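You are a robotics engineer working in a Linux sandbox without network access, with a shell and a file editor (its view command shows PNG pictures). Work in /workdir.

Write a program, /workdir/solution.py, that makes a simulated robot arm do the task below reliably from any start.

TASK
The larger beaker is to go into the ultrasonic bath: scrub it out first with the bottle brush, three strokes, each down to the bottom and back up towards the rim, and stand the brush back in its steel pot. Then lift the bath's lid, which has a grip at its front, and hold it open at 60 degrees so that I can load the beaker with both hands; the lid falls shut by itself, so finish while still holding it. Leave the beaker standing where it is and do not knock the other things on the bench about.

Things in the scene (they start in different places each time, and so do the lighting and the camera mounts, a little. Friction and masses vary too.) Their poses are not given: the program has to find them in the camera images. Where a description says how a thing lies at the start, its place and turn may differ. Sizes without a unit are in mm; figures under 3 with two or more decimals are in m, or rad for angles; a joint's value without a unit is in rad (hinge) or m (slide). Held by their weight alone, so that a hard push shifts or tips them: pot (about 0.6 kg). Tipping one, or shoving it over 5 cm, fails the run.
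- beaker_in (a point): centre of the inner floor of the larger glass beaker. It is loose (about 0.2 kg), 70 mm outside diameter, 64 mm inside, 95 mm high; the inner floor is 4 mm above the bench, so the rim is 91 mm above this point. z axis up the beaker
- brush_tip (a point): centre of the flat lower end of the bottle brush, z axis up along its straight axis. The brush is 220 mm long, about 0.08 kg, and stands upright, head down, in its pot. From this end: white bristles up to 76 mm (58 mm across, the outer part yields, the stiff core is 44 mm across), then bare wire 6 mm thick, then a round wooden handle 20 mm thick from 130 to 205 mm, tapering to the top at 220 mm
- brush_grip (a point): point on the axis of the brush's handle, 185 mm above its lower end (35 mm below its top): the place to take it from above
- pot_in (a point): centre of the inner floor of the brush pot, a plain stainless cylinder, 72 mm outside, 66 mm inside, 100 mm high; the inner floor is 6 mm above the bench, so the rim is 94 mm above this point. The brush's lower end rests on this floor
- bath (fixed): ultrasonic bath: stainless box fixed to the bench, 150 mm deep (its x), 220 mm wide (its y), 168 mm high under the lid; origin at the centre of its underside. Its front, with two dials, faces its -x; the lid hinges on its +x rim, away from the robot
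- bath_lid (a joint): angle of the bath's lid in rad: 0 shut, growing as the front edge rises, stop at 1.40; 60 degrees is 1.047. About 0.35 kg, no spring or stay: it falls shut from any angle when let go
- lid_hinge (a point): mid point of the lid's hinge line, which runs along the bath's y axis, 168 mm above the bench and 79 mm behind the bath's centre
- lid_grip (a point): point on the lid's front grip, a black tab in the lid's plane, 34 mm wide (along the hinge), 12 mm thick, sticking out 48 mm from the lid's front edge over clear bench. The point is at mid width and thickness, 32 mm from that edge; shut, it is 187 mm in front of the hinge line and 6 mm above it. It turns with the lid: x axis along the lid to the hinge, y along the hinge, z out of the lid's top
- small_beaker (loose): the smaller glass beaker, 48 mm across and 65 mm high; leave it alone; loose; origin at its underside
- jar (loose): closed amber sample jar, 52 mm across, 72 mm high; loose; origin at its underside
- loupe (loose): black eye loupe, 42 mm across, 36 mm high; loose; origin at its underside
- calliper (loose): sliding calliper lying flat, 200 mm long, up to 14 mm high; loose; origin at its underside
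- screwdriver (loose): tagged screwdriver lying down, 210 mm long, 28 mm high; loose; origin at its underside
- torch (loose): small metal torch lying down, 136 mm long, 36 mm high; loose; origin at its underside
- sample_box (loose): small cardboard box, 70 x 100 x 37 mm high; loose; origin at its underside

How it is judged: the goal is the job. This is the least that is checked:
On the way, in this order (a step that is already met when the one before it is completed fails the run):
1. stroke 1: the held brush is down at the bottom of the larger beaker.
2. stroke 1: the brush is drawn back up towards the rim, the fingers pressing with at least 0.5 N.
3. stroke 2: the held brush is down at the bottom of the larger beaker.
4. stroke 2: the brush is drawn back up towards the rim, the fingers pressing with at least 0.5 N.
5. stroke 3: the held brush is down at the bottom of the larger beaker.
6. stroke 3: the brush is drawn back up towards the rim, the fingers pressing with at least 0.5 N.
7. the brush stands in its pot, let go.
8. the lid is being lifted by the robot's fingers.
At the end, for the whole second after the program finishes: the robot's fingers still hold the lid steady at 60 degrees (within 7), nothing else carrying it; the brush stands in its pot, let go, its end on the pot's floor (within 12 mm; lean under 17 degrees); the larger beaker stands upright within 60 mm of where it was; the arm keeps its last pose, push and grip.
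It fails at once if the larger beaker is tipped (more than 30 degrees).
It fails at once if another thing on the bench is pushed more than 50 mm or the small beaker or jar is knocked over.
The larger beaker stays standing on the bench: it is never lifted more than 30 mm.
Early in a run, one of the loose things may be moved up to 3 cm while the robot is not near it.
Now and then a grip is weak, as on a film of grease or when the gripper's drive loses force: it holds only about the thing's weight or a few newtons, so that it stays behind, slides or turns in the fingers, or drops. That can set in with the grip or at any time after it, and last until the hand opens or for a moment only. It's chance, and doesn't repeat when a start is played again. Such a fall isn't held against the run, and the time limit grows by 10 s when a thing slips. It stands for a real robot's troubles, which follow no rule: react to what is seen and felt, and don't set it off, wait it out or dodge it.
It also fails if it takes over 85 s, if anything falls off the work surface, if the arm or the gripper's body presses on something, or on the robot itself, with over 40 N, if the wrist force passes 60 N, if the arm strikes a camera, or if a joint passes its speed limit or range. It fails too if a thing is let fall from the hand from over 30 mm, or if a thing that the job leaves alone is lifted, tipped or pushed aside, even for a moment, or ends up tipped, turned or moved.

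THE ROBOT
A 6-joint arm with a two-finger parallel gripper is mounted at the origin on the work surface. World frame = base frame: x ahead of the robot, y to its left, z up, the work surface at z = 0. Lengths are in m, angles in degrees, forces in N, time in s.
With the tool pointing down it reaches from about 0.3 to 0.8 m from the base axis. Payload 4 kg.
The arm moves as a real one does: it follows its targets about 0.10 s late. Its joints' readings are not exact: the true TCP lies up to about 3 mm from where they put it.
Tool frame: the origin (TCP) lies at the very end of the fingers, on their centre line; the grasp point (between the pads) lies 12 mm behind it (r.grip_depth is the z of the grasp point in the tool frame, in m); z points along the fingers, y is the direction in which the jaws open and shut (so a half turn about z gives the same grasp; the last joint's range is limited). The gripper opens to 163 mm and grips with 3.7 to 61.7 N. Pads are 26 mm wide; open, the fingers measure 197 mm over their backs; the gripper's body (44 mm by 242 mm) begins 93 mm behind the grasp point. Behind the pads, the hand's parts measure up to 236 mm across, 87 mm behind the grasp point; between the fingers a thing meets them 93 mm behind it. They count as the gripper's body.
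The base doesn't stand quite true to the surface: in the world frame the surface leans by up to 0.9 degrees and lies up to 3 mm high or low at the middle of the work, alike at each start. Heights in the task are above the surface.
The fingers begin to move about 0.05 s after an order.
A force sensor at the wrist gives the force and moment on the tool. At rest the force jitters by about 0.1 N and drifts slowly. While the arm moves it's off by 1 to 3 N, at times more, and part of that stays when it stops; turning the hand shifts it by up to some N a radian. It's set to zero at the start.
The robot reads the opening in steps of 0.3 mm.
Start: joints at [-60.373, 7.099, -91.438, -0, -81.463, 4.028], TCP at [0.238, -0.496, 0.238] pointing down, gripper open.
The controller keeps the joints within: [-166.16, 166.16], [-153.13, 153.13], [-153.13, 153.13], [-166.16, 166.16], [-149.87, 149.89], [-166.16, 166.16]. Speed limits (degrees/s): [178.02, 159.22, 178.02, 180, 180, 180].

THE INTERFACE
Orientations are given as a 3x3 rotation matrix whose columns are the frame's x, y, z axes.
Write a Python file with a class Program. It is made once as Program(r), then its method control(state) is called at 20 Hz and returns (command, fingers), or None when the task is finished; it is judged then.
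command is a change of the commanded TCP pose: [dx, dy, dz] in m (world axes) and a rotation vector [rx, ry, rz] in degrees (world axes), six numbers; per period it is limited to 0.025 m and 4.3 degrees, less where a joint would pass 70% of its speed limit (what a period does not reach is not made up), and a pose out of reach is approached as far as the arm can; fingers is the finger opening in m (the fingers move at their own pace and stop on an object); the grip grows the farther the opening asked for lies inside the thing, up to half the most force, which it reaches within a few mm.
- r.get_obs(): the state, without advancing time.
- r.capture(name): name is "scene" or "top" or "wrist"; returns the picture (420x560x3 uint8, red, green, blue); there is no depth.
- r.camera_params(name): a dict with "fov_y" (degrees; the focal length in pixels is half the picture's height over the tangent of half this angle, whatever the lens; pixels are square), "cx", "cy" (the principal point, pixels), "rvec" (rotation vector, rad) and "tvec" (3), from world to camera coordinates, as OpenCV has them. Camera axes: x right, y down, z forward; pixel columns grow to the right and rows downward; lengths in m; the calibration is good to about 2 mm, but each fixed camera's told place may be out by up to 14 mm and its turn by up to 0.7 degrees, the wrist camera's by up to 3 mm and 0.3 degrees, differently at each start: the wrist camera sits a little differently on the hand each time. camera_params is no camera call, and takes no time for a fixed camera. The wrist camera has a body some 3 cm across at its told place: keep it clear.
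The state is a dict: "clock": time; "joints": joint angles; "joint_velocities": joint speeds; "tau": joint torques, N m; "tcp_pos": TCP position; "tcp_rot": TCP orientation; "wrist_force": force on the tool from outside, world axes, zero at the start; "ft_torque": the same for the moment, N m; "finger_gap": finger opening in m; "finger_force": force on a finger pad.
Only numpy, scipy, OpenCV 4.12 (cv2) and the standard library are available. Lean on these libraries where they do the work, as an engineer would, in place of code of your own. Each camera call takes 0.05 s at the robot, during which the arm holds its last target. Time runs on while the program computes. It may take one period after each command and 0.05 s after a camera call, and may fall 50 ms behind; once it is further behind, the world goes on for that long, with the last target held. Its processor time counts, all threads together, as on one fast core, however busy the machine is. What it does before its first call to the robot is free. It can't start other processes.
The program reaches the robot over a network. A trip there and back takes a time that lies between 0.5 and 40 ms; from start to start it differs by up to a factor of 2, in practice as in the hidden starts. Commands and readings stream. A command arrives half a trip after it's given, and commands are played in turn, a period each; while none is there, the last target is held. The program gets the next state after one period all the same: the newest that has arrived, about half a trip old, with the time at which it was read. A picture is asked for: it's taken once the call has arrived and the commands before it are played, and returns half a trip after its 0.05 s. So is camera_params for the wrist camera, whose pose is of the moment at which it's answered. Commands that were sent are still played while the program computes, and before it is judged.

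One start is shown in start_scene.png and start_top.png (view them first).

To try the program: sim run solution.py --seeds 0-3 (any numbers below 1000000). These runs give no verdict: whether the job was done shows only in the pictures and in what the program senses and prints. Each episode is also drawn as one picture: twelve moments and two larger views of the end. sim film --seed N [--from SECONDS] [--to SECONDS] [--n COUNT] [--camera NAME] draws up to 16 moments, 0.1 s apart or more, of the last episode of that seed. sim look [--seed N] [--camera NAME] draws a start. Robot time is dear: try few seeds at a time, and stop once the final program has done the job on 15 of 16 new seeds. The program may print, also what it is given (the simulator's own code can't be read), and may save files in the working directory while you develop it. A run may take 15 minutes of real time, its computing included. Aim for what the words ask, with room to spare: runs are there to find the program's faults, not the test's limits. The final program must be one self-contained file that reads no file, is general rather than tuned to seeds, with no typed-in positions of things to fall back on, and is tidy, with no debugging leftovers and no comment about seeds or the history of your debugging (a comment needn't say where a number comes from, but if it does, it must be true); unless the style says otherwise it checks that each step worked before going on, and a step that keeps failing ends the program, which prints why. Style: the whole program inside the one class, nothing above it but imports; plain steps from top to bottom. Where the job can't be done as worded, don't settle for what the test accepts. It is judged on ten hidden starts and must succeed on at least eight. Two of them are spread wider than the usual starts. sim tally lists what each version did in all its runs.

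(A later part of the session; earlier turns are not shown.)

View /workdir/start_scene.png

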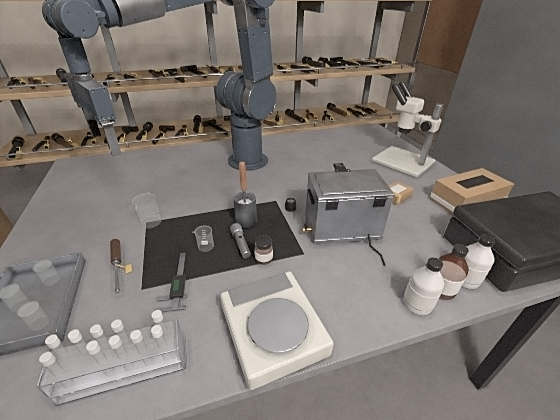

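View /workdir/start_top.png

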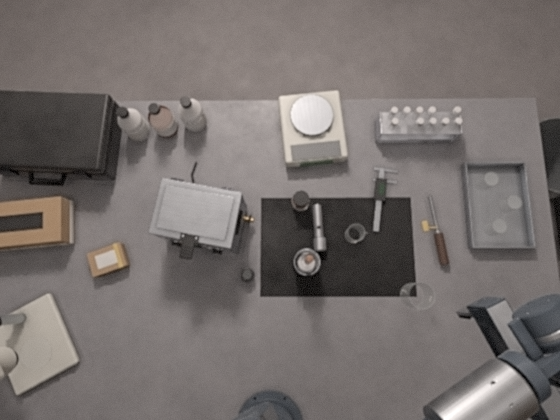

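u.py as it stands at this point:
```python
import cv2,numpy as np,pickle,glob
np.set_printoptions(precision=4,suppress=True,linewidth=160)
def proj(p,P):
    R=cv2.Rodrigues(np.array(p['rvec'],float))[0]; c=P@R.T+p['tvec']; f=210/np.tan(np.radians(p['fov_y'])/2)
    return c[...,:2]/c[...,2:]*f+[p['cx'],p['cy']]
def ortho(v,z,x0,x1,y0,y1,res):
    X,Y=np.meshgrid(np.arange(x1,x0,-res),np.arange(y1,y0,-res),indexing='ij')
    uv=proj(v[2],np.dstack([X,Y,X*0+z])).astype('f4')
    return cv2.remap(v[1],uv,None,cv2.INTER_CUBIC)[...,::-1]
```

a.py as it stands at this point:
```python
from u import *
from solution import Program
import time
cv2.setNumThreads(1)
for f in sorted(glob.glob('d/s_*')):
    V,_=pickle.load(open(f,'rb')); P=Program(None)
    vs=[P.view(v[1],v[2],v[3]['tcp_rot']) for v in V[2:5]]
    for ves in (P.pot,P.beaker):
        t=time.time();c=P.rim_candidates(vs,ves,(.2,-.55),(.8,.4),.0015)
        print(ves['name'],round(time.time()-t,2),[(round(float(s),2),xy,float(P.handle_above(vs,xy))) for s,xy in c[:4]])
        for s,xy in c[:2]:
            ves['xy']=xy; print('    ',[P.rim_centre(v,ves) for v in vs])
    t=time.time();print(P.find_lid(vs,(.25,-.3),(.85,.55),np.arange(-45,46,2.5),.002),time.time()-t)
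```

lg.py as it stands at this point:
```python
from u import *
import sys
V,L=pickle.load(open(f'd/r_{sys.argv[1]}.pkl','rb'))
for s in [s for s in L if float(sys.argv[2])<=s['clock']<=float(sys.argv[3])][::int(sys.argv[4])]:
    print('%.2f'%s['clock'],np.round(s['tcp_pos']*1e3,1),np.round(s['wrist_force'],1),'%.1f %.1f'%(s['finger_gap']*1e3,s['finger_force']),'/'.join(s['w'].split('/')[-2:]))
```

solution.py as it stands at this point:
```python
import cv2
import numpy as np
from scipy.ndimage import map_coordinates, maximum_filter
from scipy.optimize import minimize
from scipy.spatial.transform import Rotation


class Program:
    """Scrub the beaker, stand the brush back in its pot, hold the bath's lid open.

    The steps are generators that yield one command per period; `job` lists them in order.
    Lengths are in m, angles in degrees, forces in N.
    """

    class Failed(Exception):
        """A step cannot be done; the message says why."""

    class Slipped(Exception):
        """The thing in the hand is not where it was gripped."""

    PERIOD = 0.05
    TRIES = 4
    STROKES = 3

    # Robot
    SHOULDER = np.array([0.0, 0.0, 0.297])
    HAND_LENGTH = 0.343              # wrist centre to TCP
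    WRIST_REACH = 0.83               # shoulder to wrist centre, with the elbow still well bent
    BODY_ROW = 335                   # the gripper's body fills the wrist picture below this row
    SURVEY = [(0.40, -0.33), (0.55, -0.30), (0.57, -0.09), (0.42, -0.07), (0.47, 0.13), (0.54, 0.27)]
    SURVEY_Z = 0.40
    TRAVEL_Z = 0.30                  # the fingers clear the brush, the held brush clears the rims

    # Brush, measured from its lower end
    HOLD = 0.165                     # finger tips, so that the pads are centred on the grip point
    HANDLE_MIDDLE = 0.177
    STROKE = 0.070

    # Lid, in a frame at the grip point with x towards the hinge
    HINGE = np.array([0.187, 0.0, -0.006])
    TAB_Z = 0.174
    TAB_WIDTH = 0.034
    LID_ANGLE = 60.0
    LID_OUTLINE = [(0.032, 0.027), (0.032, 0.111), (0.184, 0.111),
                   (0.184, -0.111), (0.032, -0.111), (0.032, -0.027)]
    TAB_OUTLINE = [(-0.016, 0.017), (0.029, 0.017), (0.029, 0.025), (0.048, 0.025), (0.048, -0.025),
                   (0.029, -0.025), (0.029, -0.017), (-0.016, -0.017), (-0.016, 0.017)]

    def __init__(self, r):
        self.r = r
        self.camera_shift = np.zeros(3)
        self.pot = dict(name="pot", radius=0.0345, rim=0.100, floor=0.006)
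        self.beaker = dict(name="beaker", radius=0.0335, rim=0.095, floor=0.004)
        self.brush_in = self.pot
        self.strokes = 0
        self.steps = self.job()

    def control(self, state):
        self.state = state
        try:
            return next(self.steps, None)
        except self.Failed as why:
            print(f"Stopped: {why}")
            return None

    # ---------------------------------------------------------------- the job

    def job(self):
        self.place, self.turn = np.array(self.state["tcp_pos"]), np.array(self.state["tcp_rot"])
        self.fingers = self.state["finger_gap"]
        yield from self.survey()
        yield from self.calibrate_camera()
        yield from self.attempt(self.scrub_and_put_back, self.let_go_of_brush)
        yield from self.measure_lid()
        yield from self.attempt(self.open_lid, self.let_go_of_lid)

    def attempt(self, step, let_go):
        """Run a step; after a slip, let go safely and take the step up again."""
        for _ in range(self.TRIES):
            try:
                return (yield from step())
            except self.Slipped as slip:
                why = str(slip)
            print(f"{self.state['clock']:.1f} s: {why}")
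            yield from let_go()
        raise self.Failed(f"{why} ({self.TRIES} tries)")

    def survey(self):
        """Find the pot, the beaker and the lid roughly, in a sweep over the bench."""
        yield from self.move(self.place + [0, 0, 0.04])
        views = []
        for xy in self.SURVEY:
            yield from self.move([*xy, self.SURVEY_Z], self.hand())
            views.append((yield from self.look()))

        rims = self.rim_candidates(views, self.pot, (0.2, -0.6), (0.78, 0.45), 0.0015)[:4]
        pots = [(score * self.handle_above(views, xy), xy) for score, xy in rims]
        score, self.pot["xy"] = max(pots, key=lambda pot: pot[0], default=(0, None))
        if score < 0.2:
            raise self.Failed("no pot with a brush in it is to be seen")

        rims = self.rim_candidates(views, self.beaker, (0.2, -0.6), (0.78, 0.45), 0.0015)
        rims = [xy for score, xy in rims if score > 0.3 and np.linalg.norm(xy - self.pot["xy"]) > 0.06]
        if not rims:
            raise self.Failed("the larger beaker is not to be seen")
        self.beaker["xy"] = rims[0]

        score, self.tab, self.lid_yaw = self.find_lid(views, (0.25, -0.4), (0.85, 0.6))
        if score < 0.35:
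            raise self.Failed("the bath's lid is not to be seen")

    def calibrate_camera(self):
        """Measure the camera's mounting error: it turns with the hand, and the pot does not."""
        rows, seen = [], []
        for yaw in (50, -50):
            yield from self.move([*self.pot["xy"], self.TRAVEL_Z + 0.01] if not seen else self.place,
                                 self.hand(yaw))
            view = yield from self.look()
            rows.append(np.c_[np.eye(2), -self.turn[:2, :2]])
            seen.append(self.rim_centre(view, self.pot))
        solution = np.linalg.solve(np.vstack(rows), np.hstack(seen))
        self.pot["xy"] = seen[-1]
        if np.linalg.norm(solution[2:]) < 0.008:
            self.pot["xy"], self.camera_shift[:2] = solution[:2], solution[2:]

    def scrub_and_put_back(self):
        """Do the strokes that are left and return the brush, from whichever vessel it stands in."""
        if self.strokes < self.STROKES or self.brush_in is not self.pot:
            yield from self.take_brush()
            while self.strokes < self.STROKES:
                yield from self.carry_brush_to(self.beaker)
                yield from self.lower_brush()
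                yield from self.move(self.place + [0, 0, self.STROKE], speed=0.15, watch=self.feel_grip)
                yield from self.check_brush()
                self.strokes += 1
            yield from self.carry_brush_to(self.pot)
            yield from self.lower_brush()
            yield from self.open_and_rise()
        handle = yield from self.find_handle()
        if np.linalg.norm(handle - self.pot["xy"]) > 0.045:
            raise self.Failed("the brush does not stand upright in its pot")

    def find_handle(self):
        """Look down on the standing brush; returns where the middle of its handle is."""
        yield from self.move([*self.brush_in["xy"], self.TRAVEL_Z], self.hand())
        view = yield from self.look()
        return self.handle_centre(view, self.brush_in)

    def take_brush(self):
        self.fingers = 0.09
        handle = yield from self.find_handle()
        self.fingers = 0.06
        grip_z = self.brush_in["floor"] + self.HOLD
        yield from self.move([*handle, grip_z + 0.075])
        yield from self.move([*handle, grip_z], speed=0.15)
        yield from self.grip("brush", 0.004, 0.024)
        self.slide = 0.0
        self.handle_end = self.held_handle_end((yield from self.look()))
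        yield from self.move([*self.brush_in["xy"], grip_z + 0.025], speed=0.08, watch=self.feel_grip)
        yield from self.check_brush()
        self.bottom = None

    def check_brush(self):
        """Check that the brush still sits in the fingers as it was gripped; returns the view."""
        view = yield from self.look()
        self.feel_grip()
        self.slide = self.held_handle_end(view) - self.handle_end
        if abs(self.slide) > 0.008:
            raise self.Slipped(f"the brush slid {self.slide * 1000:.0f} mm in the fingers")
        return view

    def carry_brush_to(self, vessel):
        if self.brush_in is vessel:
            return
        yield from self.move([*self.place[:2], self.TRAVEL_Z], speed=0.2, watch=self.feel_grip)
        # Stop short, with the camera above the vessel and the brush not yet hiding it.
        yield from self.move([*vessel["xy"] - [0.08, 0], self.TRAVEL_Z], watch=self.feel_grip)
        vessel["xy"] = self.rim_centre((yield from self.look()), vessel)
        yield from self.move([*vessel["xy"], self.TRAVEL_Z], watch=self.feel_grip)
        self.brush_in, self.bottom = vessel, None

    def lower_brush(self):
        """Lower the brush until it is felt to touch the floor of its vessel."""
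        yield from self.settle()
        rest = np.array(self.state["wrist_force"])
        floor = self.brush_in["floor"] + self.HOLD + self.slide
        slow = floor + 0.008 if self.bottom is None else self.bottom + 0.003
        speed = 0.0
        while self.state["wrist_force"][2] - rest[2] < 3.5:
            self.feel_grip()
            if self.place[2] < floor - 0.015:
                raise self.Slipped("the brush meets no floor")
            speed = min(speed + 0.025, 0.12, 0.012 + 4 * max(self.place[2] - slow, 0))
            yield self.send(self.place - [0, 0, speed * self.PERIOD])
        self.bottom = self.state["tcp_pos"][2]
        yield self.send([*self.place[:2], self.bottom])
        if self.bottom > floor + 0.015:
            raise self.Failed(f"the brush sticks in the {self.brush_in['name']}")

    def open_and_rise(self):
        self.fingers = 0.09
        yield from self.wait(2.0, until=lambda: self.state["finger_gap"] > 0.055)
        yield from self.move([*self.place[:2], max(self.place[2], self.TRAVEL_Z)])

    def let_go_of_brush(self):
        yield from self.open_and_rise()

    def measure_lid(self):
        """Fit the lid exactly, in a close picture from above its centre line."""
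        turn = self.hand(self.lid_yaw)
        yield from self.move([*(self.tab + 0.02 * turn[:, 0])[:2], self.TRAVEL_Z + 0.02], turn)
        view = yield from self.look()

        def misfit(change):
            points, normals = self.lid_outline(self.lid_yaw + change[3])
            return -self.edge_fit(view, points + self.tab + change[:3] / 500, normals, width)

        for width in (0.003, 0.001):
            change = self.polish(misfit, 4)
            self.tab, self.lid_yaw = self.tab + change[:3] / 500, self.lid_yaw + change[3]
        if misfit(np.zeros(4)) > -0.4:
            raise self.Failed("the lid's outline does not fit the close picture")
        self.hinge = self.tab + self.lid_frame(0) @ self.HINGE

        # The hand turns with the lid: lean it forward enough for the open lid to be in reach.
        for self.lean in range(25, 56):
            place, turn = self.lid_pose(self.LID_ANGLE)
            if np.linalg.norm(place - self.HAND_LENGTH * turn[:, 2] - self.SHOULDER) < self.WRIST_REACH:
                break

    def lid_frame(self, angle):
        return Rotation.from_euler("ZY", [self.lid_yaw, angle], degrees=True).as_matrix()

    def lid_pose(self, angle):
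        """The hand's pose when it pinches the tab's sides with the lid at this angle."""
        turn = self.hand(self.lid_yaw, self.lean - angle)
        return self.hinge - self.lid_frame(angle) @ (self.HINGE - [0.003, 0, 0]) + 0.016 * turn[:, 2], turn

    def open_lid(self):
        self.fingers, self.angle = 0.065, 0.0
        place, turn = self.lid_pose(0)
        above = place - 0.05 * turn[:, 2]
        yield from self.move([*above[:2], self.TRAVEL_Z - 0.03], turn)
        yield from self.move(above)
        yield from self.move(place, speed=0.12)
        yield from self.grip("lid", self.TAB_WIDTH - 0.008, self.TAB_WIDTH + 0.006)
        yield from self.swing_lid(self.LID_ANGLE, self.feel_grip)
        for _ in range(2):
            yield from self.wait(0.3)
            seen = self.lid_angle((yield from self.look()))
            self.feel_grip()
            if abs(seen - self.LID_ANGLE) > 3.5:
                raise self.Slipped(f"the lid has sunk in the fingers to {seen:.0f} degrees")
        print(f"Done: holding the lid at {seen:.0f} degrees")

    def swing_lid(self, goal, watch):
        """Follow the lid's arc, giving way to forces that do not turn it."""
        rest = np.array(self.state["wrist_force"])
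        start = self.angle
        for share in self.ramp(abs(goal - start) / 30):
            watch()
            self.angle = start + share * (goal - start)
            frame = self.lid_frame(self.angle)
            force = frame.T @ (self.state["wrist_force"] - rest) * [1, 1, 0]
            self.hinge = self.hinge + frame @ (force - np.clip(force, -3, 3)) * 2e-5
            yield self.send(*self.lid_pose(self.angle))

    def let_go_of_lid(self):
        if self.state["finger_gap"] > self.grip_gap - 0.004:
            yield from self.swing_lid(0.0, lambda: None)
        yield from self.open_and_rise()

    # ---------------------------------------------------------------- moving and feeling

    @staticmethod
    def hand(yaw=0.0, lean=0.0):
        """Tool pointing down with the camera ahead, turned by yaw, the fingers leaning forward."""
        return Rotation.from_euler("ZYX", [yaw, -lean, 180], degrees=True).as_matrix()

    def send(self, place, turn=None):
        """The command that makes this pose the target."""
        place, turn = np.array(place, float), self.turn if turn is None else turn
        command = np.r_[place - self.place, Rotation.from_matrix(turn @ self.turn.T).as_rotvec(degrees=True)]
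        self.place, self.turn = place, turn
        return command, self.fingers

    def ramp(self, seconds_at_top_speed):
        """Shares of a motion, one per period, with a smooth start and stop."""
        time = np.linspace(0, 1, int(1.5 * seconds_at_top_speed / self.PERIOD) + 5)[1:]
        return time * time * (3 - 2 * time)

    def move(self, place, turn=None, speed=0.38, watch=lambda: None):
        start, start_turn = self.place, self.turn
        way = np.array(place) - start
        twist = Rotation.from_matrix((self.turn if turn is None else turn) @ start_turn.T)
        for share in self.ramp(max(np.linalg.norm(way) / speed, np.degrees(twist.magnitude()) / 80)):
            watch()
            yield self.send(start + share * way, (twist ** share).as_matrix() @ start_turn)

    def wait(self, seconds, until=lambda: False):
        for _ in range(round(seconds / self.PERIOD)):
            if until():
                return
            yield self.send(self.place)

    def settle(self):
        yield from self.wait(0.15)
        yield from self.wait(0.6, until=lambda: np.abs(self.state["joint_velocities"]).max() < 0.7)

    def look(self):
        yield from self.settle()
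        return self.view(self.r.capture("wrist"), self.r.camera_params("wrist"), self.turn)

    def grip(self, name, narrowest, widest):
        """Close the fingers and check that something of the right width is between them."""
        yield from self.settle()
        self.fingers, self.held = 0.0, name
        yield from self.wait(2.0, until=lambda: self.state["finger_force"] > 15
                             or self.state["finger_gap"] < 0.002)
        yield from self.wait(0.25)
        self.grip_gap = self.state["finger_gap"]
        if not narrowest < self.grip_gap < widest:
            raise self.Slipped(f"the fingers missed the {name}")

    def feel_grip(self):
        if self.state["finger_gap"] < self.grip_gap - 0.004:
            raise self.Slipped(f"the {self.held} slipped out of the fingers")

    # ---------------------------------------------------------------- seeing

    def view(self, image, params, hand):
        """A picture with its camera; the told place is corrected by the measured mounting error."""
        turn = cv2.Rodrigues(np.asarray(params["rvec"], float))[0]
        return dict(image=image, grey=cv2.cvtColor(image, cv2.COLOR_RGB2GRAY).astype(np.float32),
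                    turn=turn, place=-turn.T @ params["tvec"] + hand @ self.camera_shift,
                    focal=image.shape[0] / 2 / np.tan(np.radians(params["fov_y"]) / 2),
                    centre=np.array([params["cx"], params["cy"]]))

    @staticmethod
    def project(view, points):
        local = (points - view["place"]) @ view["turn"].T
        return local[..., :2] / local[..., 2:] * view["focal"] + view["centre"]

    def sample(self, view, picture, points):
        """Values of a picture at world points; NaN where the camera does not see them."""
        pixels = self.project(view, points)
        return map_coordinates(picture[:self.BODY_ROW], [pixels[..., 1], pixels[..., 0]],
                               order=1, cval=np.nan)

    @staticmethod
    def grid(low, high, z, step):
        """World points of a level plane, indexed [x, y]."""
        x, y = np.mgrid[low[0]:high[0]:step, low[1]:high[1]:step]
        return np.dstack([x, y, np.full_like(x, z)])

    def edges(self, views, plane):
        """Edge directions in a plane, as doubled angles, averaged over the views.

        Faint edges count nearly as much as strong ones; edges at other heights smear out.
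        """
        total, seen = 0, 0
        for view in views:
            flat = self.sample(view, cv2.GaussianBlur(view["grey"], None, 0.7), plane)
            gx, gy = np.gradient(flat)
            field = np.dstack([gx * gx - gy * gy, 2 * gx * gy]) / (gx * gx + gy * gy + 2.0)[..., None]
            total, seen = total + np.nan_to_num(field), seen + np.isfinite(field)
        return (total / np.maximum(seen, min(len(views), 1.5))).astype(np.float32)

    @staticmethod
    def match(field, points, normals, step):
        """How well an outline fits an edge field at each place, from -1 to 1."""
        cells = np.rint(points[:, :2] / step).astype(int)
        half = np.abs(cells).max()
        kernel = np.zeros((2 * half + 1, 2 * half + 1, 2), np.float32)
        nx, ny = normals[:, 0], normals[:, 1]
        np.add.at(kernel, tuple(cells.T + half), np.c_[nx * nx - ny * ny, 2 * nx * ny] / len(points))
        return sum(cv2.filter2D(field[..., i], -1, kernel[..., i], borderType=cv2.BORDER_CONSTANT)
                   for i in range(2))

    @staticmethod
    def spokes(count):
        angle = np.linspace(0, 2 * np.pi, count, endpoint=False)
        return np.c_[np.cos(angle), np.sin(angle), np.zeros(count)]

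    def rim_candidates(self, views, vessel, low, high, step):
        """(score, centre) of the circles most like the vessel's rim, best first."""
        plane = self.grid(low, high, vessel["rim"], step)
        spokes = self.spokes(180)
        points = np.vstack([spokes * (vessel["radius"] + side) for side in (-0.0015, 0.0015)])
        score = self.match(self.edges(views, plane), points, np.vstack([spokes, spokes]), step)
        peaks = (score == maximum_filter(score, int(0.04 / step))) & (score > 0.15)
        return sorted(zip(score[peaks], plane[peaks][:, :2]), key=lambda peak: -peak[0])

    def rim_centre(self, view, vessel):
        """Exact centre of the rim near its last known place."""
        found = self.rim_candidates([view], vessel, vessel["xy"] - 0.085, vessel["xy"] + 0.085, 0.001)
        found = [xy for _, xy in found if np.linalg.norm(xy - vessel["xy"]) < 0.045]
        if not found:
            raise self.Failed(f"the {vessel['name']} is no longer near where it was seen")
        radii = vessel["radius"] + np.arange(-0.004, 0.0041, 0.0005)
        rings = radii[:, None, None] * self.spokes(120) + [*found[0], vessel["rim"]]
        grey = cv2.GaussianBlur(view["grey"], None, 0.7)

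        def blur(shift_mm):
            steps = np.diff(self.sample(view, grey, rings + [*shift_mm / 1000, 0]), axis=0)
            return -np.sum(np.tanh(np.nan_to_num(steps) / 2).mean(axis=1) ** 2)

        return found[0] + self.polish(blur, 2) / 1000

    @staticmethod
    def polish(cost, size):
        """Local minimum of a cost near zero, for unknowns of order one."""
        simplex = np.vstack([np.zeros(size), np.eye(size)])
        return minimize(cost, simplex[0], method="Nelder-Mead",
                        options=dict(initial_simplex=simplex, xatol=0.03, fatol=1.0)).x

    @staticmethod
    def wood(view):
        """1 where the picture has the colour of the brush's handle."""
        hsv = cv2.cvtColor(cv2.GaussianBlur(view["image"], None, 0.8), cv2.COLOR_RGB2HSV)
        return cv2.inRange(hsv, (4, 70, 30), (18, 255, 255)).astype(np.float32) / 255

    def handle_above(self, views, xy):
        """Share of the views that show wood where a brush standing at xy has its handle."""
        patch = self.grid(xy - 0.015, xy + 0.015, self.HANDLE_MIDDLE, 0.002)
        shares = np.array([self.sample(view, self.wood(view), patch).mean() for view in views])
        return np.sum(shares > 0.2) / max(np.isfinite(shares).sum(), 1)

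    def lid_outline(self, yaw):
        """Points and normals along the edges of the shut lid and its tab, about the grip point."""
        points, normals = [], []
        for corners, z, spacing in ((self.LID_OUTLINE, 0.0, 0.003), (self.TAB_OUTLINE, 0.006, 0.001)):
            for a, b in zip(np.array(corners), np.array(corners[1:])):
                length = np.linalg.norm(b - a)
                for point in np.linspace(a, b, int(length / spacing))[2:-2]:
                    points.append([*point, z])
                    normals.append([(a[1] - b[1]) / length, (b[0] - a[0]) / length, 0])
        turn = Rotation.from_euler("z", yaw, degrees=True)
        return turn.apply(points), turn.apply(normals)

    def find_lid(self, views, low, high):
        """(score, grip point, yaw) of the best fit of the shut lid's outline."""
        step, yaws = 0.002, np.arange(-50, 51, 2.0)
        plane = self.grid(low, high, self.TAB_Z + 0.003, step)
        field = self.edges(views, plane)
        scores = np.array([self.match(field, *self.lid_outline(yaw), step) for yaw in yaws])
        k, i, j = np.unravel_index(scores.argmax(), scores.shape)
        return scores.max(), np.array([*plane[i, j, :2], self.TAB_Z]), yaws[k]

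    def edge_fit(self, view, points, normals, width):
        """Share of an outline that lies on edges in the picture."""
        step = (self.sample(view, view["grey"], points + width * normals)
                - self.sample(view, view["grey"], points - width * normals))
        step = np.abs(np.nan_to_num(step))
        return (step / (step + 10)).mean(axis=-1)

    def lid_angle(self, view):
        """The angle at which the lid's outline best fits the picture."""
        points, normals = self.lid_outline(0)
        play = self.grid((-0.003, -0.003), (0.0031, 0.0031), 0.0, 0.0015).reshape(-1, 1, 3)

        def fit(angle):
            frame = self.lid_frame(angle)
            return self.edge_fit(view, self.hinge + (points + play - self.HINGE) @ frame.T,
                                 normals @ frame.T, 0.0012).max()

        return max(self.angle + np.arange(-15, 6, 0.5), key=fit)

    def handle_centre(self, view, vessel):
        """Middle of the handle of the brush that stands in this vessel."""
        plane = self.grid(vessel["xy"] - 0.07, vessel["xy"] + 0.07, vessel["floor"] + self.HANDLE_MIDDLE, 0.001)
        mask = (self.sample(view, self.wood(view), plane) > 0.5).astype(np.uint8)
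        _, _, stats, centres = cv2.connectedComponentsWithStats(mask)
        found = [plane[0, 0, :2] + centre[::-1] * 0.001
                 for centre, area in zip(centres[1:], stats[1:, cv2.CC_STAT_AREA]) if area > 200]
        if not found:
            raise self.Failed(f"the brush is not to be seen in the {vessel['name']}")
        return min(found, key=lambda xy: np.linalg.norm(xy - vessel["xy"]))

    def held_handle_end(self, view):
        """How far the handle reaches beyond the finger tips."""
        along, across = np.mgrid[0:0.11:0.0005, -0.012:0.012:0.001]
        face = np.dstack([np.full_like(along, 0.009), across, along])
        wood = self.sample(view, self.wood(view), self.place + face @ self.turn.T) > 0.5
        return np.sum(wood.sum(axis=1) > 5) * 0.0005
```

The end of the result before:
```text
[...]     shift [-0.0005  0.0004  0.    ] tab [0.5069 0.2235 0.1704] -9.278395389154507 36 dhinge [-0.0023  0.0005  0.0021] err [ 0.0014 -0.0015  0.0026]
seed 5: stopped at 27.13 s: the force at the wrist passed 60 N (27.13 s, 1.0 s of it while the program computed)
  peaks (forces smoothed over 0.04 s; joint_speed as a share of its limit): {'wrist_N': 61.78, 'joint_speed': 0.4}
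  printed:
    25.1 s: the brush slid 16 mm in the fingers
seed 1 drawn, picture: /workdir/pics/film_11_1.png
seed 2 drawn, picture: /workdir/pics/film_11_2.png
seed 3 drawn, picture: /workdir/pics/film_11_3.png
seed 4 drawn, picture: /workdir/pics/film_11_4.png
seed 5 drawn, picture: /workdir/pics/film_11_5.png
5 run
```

```bash
cd /workdir; cat > crop.py <<'E'
from u import *
import sys
rows=[]
for k in sys.argv[1:]:
    V,L=pickle.load(open(f'd/r_{k}.pkl','rb'))
    I=[]
    for v in [v for v in V if 'brush' in v[0] or 'handle' in v[0]][:9]:
        i=cv2.resize(v[1][150:335,255:365,::-1],None,fx=2,fy=2,interpolation=cv2.INTER_CUBIC); cv2.putText(i,'%.1f'%(v[3]['clock']),(5,15),0,.5,(0,255,255)); I.append(i)
    while len(I)<9: I.append(I[0]*0)
    rows.append(np.hstack(I))
cv2.imwrite('m.png',np.vstack(rows))
E
python3 crop.py 1.3764 1.3925 1.3953 1.3997; sim film --seed 5 --from 17 --to 27.1 --n 12 --camera wrist
```

View /workdir/m.png

View /workdir/pics/film_11_5.png

```text
picture: /workdir/pics/part_0_5.png
```

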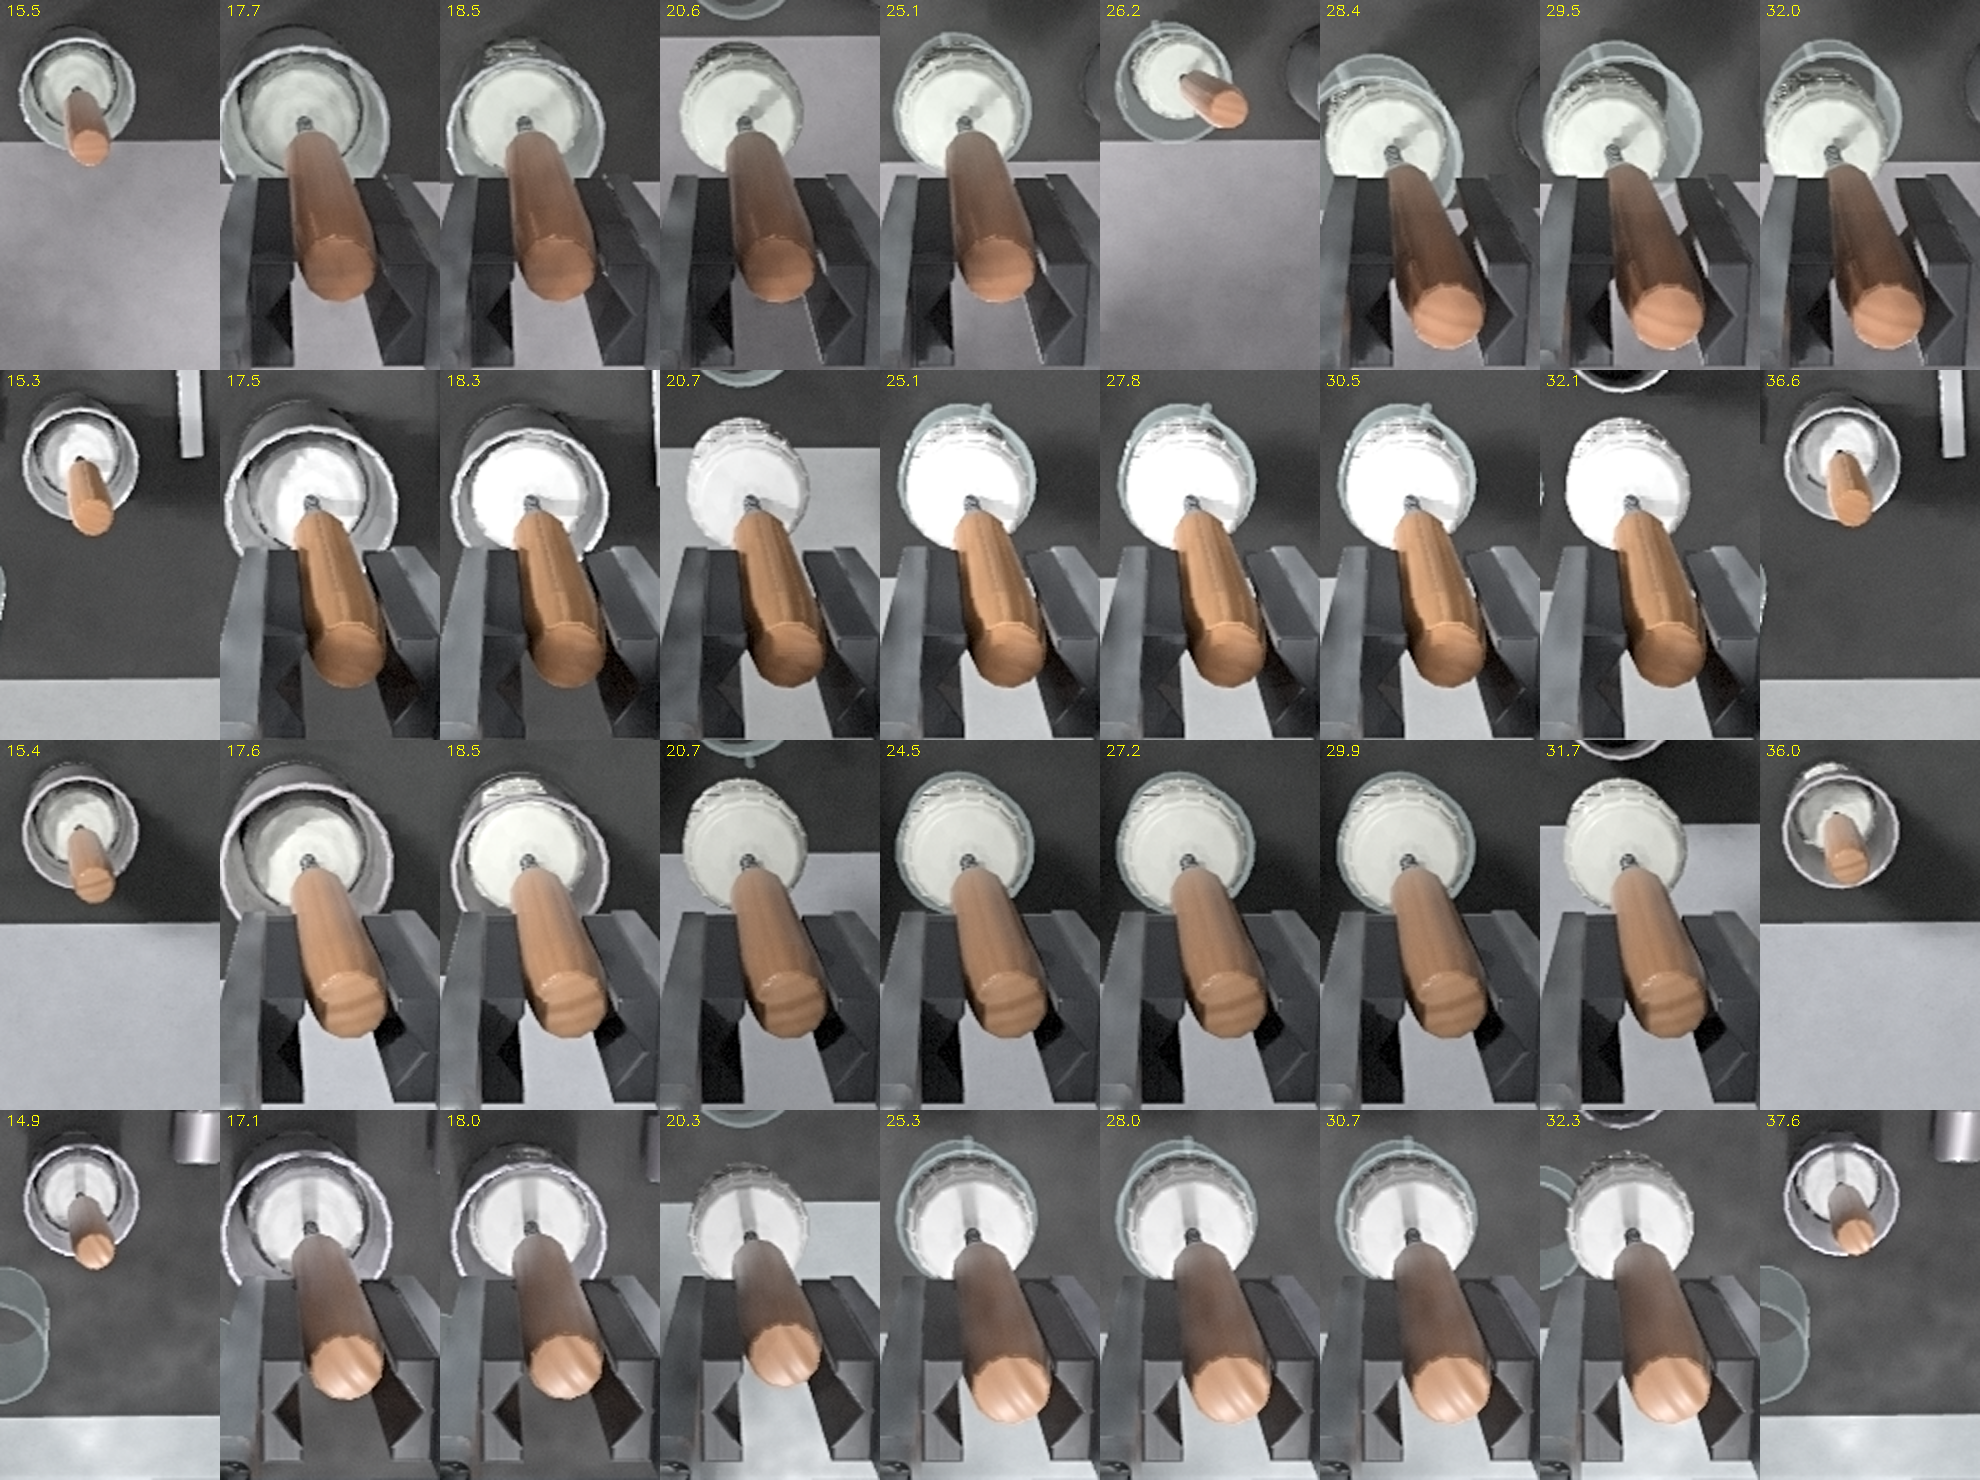

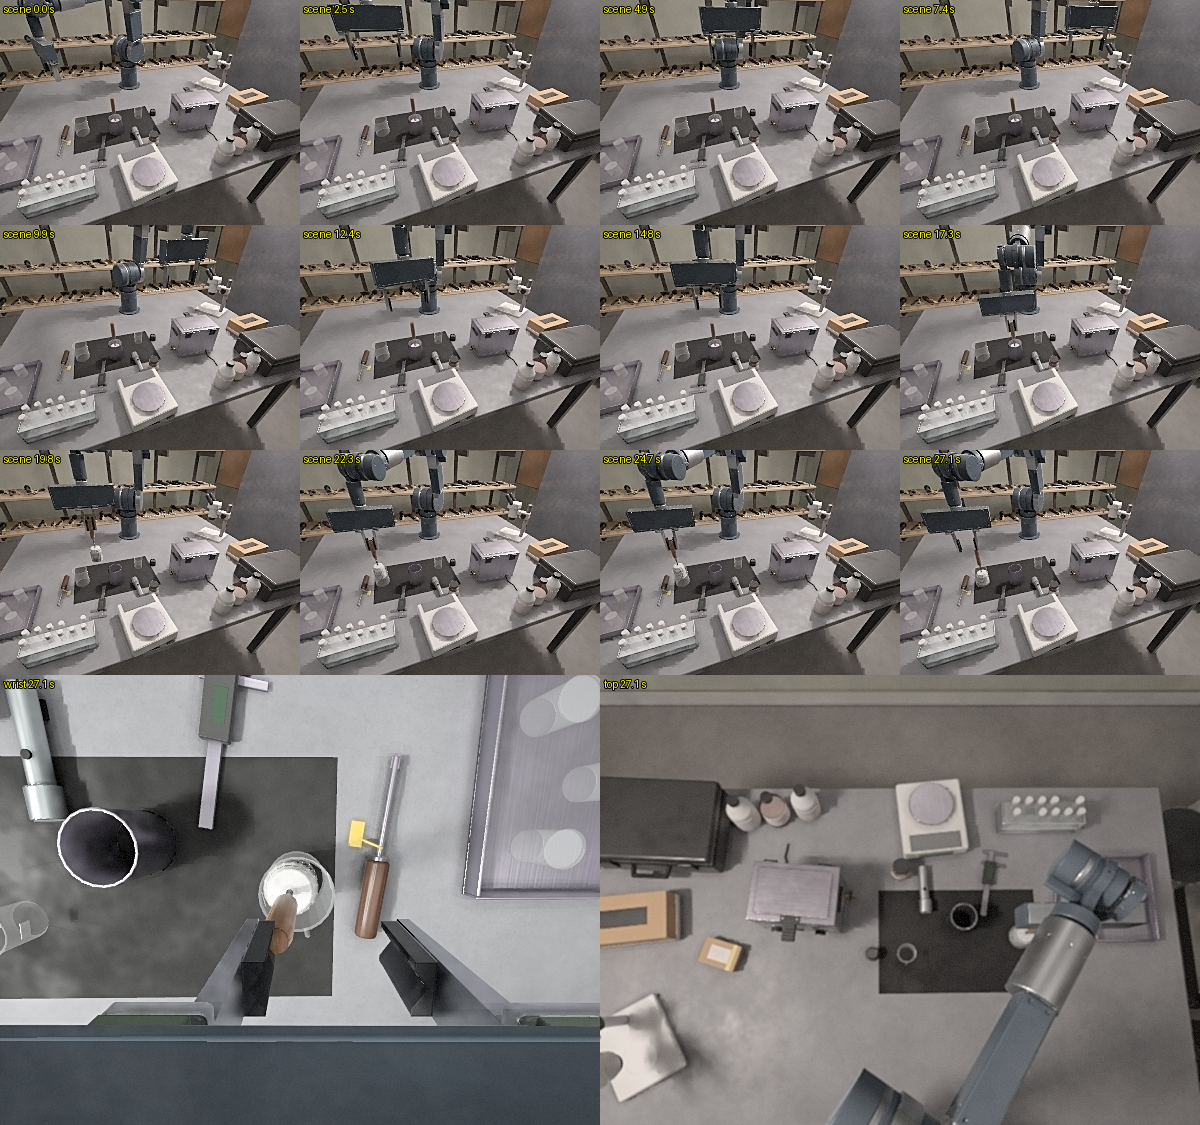

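```bash
cd /workdir; python3 - <<'E'
s=open('solution.py').read()
def cut(a,b,new):
    global s
    i=s.index(a); j=s.index(b,i) if b else len(s)
    s=s[:i]+new+s[j:]
cut("    # Brush, measured","    # Lid, in a frame",'''    # Brush, measured from its lower end
    LENGTH = 0.220
    HEAD = 0.076
    HOLD = 0.165                     # finger tips, so that the pads are centred on the grip point
    PAD_MIDDLE = 0.185
    TOP_RADIUS = 0.008
    STROKE = 0.072
    CARRY_Z = 0.145

''')
s=s.replace("# the fingers clear the brush, the held brush clears the rims","# the fingers clear the standing brush")
cut("    def view(self","    def sample(",'''    def view(self, image, params, hand):
        """A picture together with its camera and the turn of the hand."""
        turn = cv2.Rodrigues(np.asarray(params["rvec"], float))[0]
        colour = image.astype(np.float32)
        red, green, blue = cv2.split(cv2.GaussianBlur(colour, None, 0.8))
        return dict(grey=cv2.cvtColor(colour, cv2.COLOR_RGB2GRAY),
                    wood=np.clip(10 * (red - np.maximum(green, blue)) / (red + 20) - 0.4, 0, 1),
                    turn=turn, place=-turn.T @ params["tvec"], hand=hand,
                    focal=image.shape[0] / 2 / np.tan(np.radians(params["fov_y"]) / 2),
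                    centre=np.array([params["cx"], params["cy"]]))

    def camera_place(self, view):
        return view["place"] + view["hand"] @ self.camera_shift

''')
s=s.replace('''        pixels = self.project(view, points)
''','''        local = (points - self.camera_place(view)) @ view["turn"].T
        pixels = local[..., :2] / local[..., 2:] * view["focal"] + view["centre"]
''')
cut("    @staticmethod\n    def wood(","    def lid_outline",'''    def handle_top(self, views, plane, step):
        """Centre of the handle's round wooden top in a plane of points, or None."""
        spokes = self.spokes(72)
        roundness = self.match(self.edges(views, plane), spokes * self.TOP_RADIUS, spokes, step)
        wood = np.min([np.nan_to_num(self.sample(view, view["wood"], plane)) for view in views], axis=0)
        disc = cv2.getStructuringElement(cv2.MORPH_ELLIPSE, (2 * round(self.TOP_RADIUS / step) + 1,) * 2)
        score = roundness * cv2.filter2D(wood, -1, disc / disc.sum())
        self.dbg = score.max()
        return plane.reshape(-1, 3)[score.argmax()] if score.max() > 0.2 else None

    def wire_root(self, view, plane, step):
        """Where the dark wire meets the white head, in a plane of points whose x leads away from the handle."""
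        x, y = np.mgrid[-20:21, -20:21] * step
        wire = np.hypot(x, y) < 0.003
        bristles = (np.hypot(x, y) < 0.008) & ~wire & (x >= 0)
        grey = np.nan_to_num(self.sample(view, view["grey"], plane))
        score = cv2.filter2D(grey, -1, bristles / bristles.sum() - wire / wire.sum())
        return plane.reshape(-1, 3)[score.argmax()]

    def held_brush_marks(self, view):
        """The handle's top and the wire's root in the tool frame, if the brush has not slid."""
        marks, step = [], 0.0005
        for height, reach in ((self.LENGTH, 0.024), (self.HEAD, 0.04)):
            plane = self.grid((-reach, -0.012), (reach, 0.012), self.HOLD - height, step)
            marks.append(self.state["tcp_pos"] + plane @ self.state["tcp_rot"].T)
        top, root = self.handle_top([view], marks[0], step), self.wire_root(view, marks[1], step)
        if top is None:
            return None
        return (np.array([top, root]) - self.state["tcp_pos"]) @ self.state["tcp_rot"]

''')
cut("\n    def handle_centre",None,"")
open('solution.py','w').write(s)
E
cat > a.py <<'E'
from u import *
from solution import Program
rows=[]
for f in sorted(glob.glob('d/r_*')):
    V,_=pickle.load(open(f,'rb')); P=Program(None); P.camera_shift=V[-1][6]; print(f); I=[]
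    cal=[v for v in V if 'calib' in v[0]]
    for grp in [cal]+[[v] for v in V if 'find_handle' in v[0]]:
        xy=grp[0][4][:2];o=[]
        for P.TOP_RADIUS in (.007,.0075,.008,.0085,.009):
            t=P.handle_top([P.view(v[1],v[2],v[5]) for v in grp],P.grid(xy-.07,xy+.07,.226,.0007),.0007); o.append(P.dbg)
        print('  stand',len(grp),np.array(o),None if t is None else (t[:2]-xy)*1e3)
    for v in V:
        if 'brush' in v[0].split('/')[-1]:
            P.state=v[3]; w=P.view(v[1],v[2],v[5]);o=[]
            for P.TOP_RADIUS in (.007,.0075,.0085,.009,.008):
                m=P.held_brush_marks(w); o.append(P.dbg)
            print('  %.1f'%v[3]['clock'],np.round(o,2),None if m is None else np.round(m[:,:2].ravel()*1e3,1))
E
python3 a.py; python3 lg.py 1.3997 17 25.5 3
```

```text
d/r_1.3764.pkl
  stand 2 [0.7008 0.6846 0.6511 0.5217 0.3661] [ 0.7 -4.9]
  stand 1 [0.6069 0.6403 0.6489 0.5063 0.3882] [6.3 0.7]
  stand 1 [0.8403 0.8168 0.8264 0.6999 0.6443] [ 17.5 -16.1]
  17.7 [0.67 0.74 0.45 0.36 0.72] [ 9.5 -0.   7.  -1. ]
  18.5 [0.69 0.73 0.41 0.39 0.66] [ 9.5  0.   7.5 -1. ]
  20.6 [0.63 0.67 0.37 0.33 0.63] [ 9.5  0.   7.5 -1. ]
  25.1 [0.59 0.7  0.4  0.36 0.72] [ 9.  0.  7. -1.]
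  28.4 [0.78 0.84 0.52 0.36 0.76] [ -2.    2.5 -21.  -12. ]
  29.5 [0.79 0.87 0.53 0.34 0.81] [ -2.    2.5 -21.  -12. ]
  32.0 [0.84 0.89 0.54 0.35 0.83] [ -2.    2.5 -21.  -12. ]
  34.7 [0.82 0.87 0.56 0.34 0.82] [ -2.    2.5 -21.  -12. ]
  37.4 [0.84 0.89 0.55 0.34 0.84] [ -2.    2.5 -21.  -12. ]
  39.1 [0.78 0.76 0.44 0.34 0.65] [ -1.    2.5 -21.  -12. ]
d/r_1.3909.pkl
  stand 2 [0.643  0.6601 0.6537 0.5002 0.3123] [ 2.8 -4.9]
  stand 1 [0.6891 0.6599 0.6372 0.5616 0.4142] [ 2.1 -1.4]
  stand 1 [0.7352 0.6751 0.6007 0.5137 0.3986] [7.  0.7]
  18.0 [0.66 0.59 0.3  0.27 0.41] [ 6.5  0.5  4.  -0. ]
  18.9 [0.69 0.61 0.28 0.24 0.46] [  6.5   0.5 -20.5 -12. ]
  21.9 [0.67 0.62 0.3  0.29 0.33] [  6.5  -0.  -20.5 -12. ]
  26.0 [0.5  0.39 0.24 0.21 0.27] [ 13.   -0.  -20.5 -12. ]
  28.7 [0.55 0.44 0.24 0.26 0.3 ] [ 15.5  -0.5 -20.5 -12. ]
  31.4 [0.53 0.43 0.27 0.23 0.24] [ 14.5   0.  -20.5 -12. ]
  34.1 [0.64 0.59 0.28 0.25 0.42] [6.5 0.5 4.5 0. ]
d/r_1.3925.pkl
  stand 2 [0.6746 0.6966 0.6975 0.5747 0.4362] [4.9 0. ]
  stand 1 [0.7612 0.7771 0.7718 0.6708 0.4872] [0.7 0.7]
  stand 1 [0.7058 0.659  0.6277 0.5202 0.4235] [7.7 1.4]
  17.5 [0.5  0.6  0.37 0.32 0.62] [  6.  -1. -19. -12.]
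  18.3 [0.49 0.6  0.38 0.3  0.62] [  6.  -1. -20. -12.]
  20.7 [0.69 0.75 0.38 0.35 0.64] [ 6.5 -0.5  4.  -0.5]
  25.1 [0.64 0.72 0.39 0.34 0.65] [  6.   -0.5 -20.  -12. ]
  27.8 [0.64 0.72 0.4  0.34 0.65] [  6.   -0.5 -20.  -12. ]
  30.5 [0.65 0.73 0.4  0.35 0.66] [  6.   -0.5 -20.  -12. ]
  32.1 [0.68 0.71 0.38 0.34 0.64] [  6.5  -0.5 -20.  -12. ]
d/r_1.3953.pkl
  stand 2 [0.7418 0.74   0.7249 0.5861 0.4647] [ 3.5 -3.5]
  stand 1 [0.8477 0.8545 0.8434 0.6852 0.4548] [-0.7 -0.7]
  stand 1 [0.6428 0.6054 0.6164 0.5339 0.4763] [7.  1.4]
  17.6 [0.68 0.79 0.47 0.4  0.72] [ 9.   0.5  7.  -1. ]
  18.5 [0.69 0.78 0.45 0.41 0.68] [ 9.   0.5  7.  -1. ]
  20.7 [0.65 0.76 0.46 0.4  0.71] [ 9.   0.5 39.5 11.5]
  24.5 [0.69 0.81 0.45 0.4  0.71] [ 9.   0.5  7.  -1. ]
  27.2 [0.71 0.81 0.43 0.38 0.7 ] [ 9.   0.5  7.  -1. ]
  29.9 [0.69 0.81 0.44 0.37 0.71] [ 9.   0.5  7.  -1. ]
  31.7 [0.68 0.78 0.45 0.41 0.69] [ 9.   0.5 39.5 11.5]
d/r_1.3997.pkl
  stand 2 [0.7352 0.7294 0.678  0.5342 0.3564] [ 2.1 -2.1]
  stand 1 [0.8919 0.8378 0.8169 0.7032 0.6697] [ 3.5 -0. ]
  stand 1 [0.6983 0.5865 0.5539 0.505  0.4779] [ 9.1 -0. ]
  17.1 [0.89 0.88 0.49 0.42 0.66] [10.   0.   7.5 -0.5]
  18.0 [0.91 0.9  0.48 0.44 0.7 ] [10.  -0.5  7.5 -0. ]
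  20.3 [0.81 0.71 0.3  0.24 0.48] [12.5  0.   3.  -0. ]
  25.3 [0.71 0.79 0.57 0.4  0.74] [5.  1.5 4.  0.5]
  28.0 [0.71 0.8  0.57 0.4  0.76] [5.  1.5 4.  0.5]
  30.7 [0.71 0.79 0.57 0.4  0.75] [5.  1.5 4.  0.5]
  32.3 [0.69 0.81 0.68 0.45 0.77] [5.  1.5 4.  0.5]
17.02 [ 544.5 -123.5  171.4] [ 0.3 -0.   0.2] 19.5 12.5 settle/wait
17.23 [ 544.5 -123.5  171.4] [ 0.3 -0.1  0.1] 19.5 12.4 take_brush/move
17.38 [ 544.5 -123.5  171.7] [ 0.6 -0.2 -0.8] 19.5 12.4 take_brush/move
17.52 [ 545.9 -123.8  178.7] [-0.   0.7 -0.9] 19.5 12.4 take_brush/move
17.68 [ 549.5 -123.1  189. ] [ 1.3 -0.  -0.3] 19.5 12.4 take_brush/move
17.82 [ 551.5 -121.6  195.7] [ 0.4 -0.4 -0.1] 19.5 12.4 settle/wait
17.98 [ 551.8 -121.   197.1] [ 0.4  0.  -0.8] 19.5 12.4 carry_brush_to/move
18.18 [ 550.8 -120.8  197.6] [ 0.7 -0.5 -1.2] 19.5 12.4 carry_brush_to/move
18.32 [ 550.4 -120.7  208.5] [ 0.3 -0.4 -2. ] 19.5 12.4 carry_brush_to/move
18.48 [ 551.6 -120.9  230.9] [-0.1  0.5 -0.3] 19.5 12.4 carry_brush_to/move
18.62 [ 552.  -120.9  255.7] [ 0.2  0.5 -0.4] 19.5 12.4 carry_brush_to/move
18.77 [ 552.2 -120.9  279. ] [ 0.5 -0.3 -1. ] 19.5 12.4 carry_brush_to/move
18.93 [ 552.3 -120.9  295.5] [0.5 0.3 0.1] 19.5 12.4 carry_brush_to/move
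19.07 [ 551.9 -120.8  301.3] [ 0.8 -0.2 -1.3] 19.5 12.4 carry_brush_to/move
19.23 [ 539.  -116.8  300.9] [ 0.8 -0.5 -0.7] 19.5 12.4 carry_brush_to/move
19.38 [ 506.  -106.4  300.5] [ 0.4  0.1 -0.3] 19.5 12.4 carry_brush_to/move
19.52 [465.4 -93.2 301.8] [ 0.  -0.3 -0.7] 19.5 12.4 carry_brush_to/move
19.68 [422.7 -79.5 302.5] [ 0.8 -0.6  0.6] 19.5 12.4 carry_brush_to/move
19.82 [387.8 -68.4 303. ] [-0.5  0.3 -0. ] 19.5 12.4 carry_brush_to/move
19.98 [369.4 -62.3 303.7] [-0.5 -0.1 -0.5] 19.5 12.4 settle/wait
20.12 [368.  -61.8 302.2] [ 0.5  0.  -0.7] 19.5 12.4 settle/wait
20.27 [367.9 -61.8 299.8] [ 0.6 -0.1 -0.6] 19.5 12.4 carry_brush_to/move
20.48 [369.6 -61.9 300. ] [-1.6 -0.5 -0.4] 19.5 12.4 carry_brush_to/move
20.63 [394.7 -62.5 301.9] [-0.7 -0.1 -0.3] 19.5 12.4 carry_brush_to/move
20.78 [429.  -62.9 299.9] [ 0.7 -0.2 -0.9] 19.5 12.4 carry_brush_to/move
20.93 [446.1 -63.1 297.6] [ 1.1 -0.1 -1.2] 19.5 12.4 settle/wait
21.08 [446.7 -62.8 301.1] [ 0.2  0.2 -0.6] 19.5 12.4 settle/wait
21.23 [446.9 -62.6 303.2] [ 0.4 -0.  -0.6] 19.5 12.4 scrub_and_put_back/lower_brush
21.38 [447.3 -62.6 301.2] [ 0.6 -0.1  0.2] 19.5 12.4 scrub_and_put_back/lower_brush
21.53 [447.5 -62.6 288.8] [-0.1  0.1 -0.7] 19.5 12.4 scrub_and_put_back/lower_brush
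21.68 [446.3 -62.5 268.6] [ 0.2  0.2 -0.7] 19.5 12.4 scrub_and_put_back/lower_brush
21.83 [446.5 -62.5 250.6] [-0.2  0.6 -1.1] 19.5 12.4 scrub_and_put_back/lower_brush
21.98 [446.8 -62.5 233. ] [0.2 0.3 0.5] 19.5 12.4 scrub_and_put_back/lower_brush
22.13 [446.8 -62.5 215. ] [ 0.1  0.3 -0.9] 19.5 12.4 scrub_and_put_back/lower_brush
22.28 [446.6 -62.5 197.4] [ 1.1 -0.3 -2. ] 19.5 12.4 scrub_and_put_back/lower_brush
22.43 [446.3 -62.5 185.8] [ 0.7  0.7 -1.4] 19.5 12.4 scrub_and_put_back/lower_brush
22.58 [447.  -62.5 181. ] [ 0.7 -0.2 -1. ] 19.5 12.4 scrub_and_put_back/lower_brush
22.73 [447.1 -62.5 178.3] [ 0.3 -0.1 -0.4] 19.5 12.4 scrub_and_put_back/lower_brush
22.88 [447.1 -62.6 176.4] [ 0.5 -0.6  1.3] 19.5 12.4 scrub_and_put_back/lower_brush
23.03 [447.2 -62.6 174.7] [ 0.5 -0.1  1.4] 19.5 12.4 scrub_and_put_back/lower_brush
23.18 [446.9 -62.5 172.6] [ 0.3 -0.1  1.2] 19.5 12.4 scrub_and_put_back/lower_brush
23.33 [446.9 -62.5 170.7] [ 0.4 -0.3  1.2] 19.5 12.4 scrub_and_put_back/lower_brush
23.48 [446.9 -62.5 168.9] [ 0.3 -0.4  1.4] 19.5 12.4 scrub_and_put_back/lower_brush
23.63 [446.8 -62.5 167. ] [ 0.4 -0.3  1. ] 19.5 12.4 scrub_and_put_back/lower_brush
23.78 [446.8 -62.5 165.2] [ 0.4 -0.5  1.2] 19.5 12.4 scrub_and_put_back/lower_brush
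23.93 [446.8 -62.5 163.4] [ 0.2 -0.5  1.1] 19.5 12.4 scrub_and_put_back/lower_brush
24.08 [446.8 -62.5 161.6] [ 0.5 -0.3  1.6] 19.5 12.4 scrub_and_put_back/lower_brush
24.23 [447.  -62.6 160.1] [-0.3 -1.2 13.1] 19.2 30.9 scrub_and_put_back/lower_brush
24.38 [447.3 -62.6 160.1] [-0.6 -1.3 15.9] 19.2 30.8 scrub_and_put_back/move
24.53 [444.3 -62.4 161.9] [-0.2  0.2 -1.9] 19.2 30.8 scrub_and_put_back/move
24.68 [445.1 -62.4 176.8] [ 0.7  0.9 -1.9] 19.2 30.9 scrub_and_put_back/move
24.83 [447.1 -62.5 197.1] [ 0.6 -0.6 -0.6] 19.2 30.8 scrub_and_put_back/move
24.98 [447.2 -62.5 214.1] [ 0.4 -1.1 -0.3] 19.2 30.9 scrub_and_put_back/move
25.13 [447.3 -62.5 226.5] [ 0.7  0.3 -0.4] 19.2 30.9 scrub_and_put_back/move
25.28 [447.3 -62.5 231.1] [ 0.4  0.1 -0.5] 19.2 30.8 settle/wait
25.48 [447.  -62.5 231.1] [ 0.3 -0.2 -0.8] 19.2 30.9 settle/wait
```

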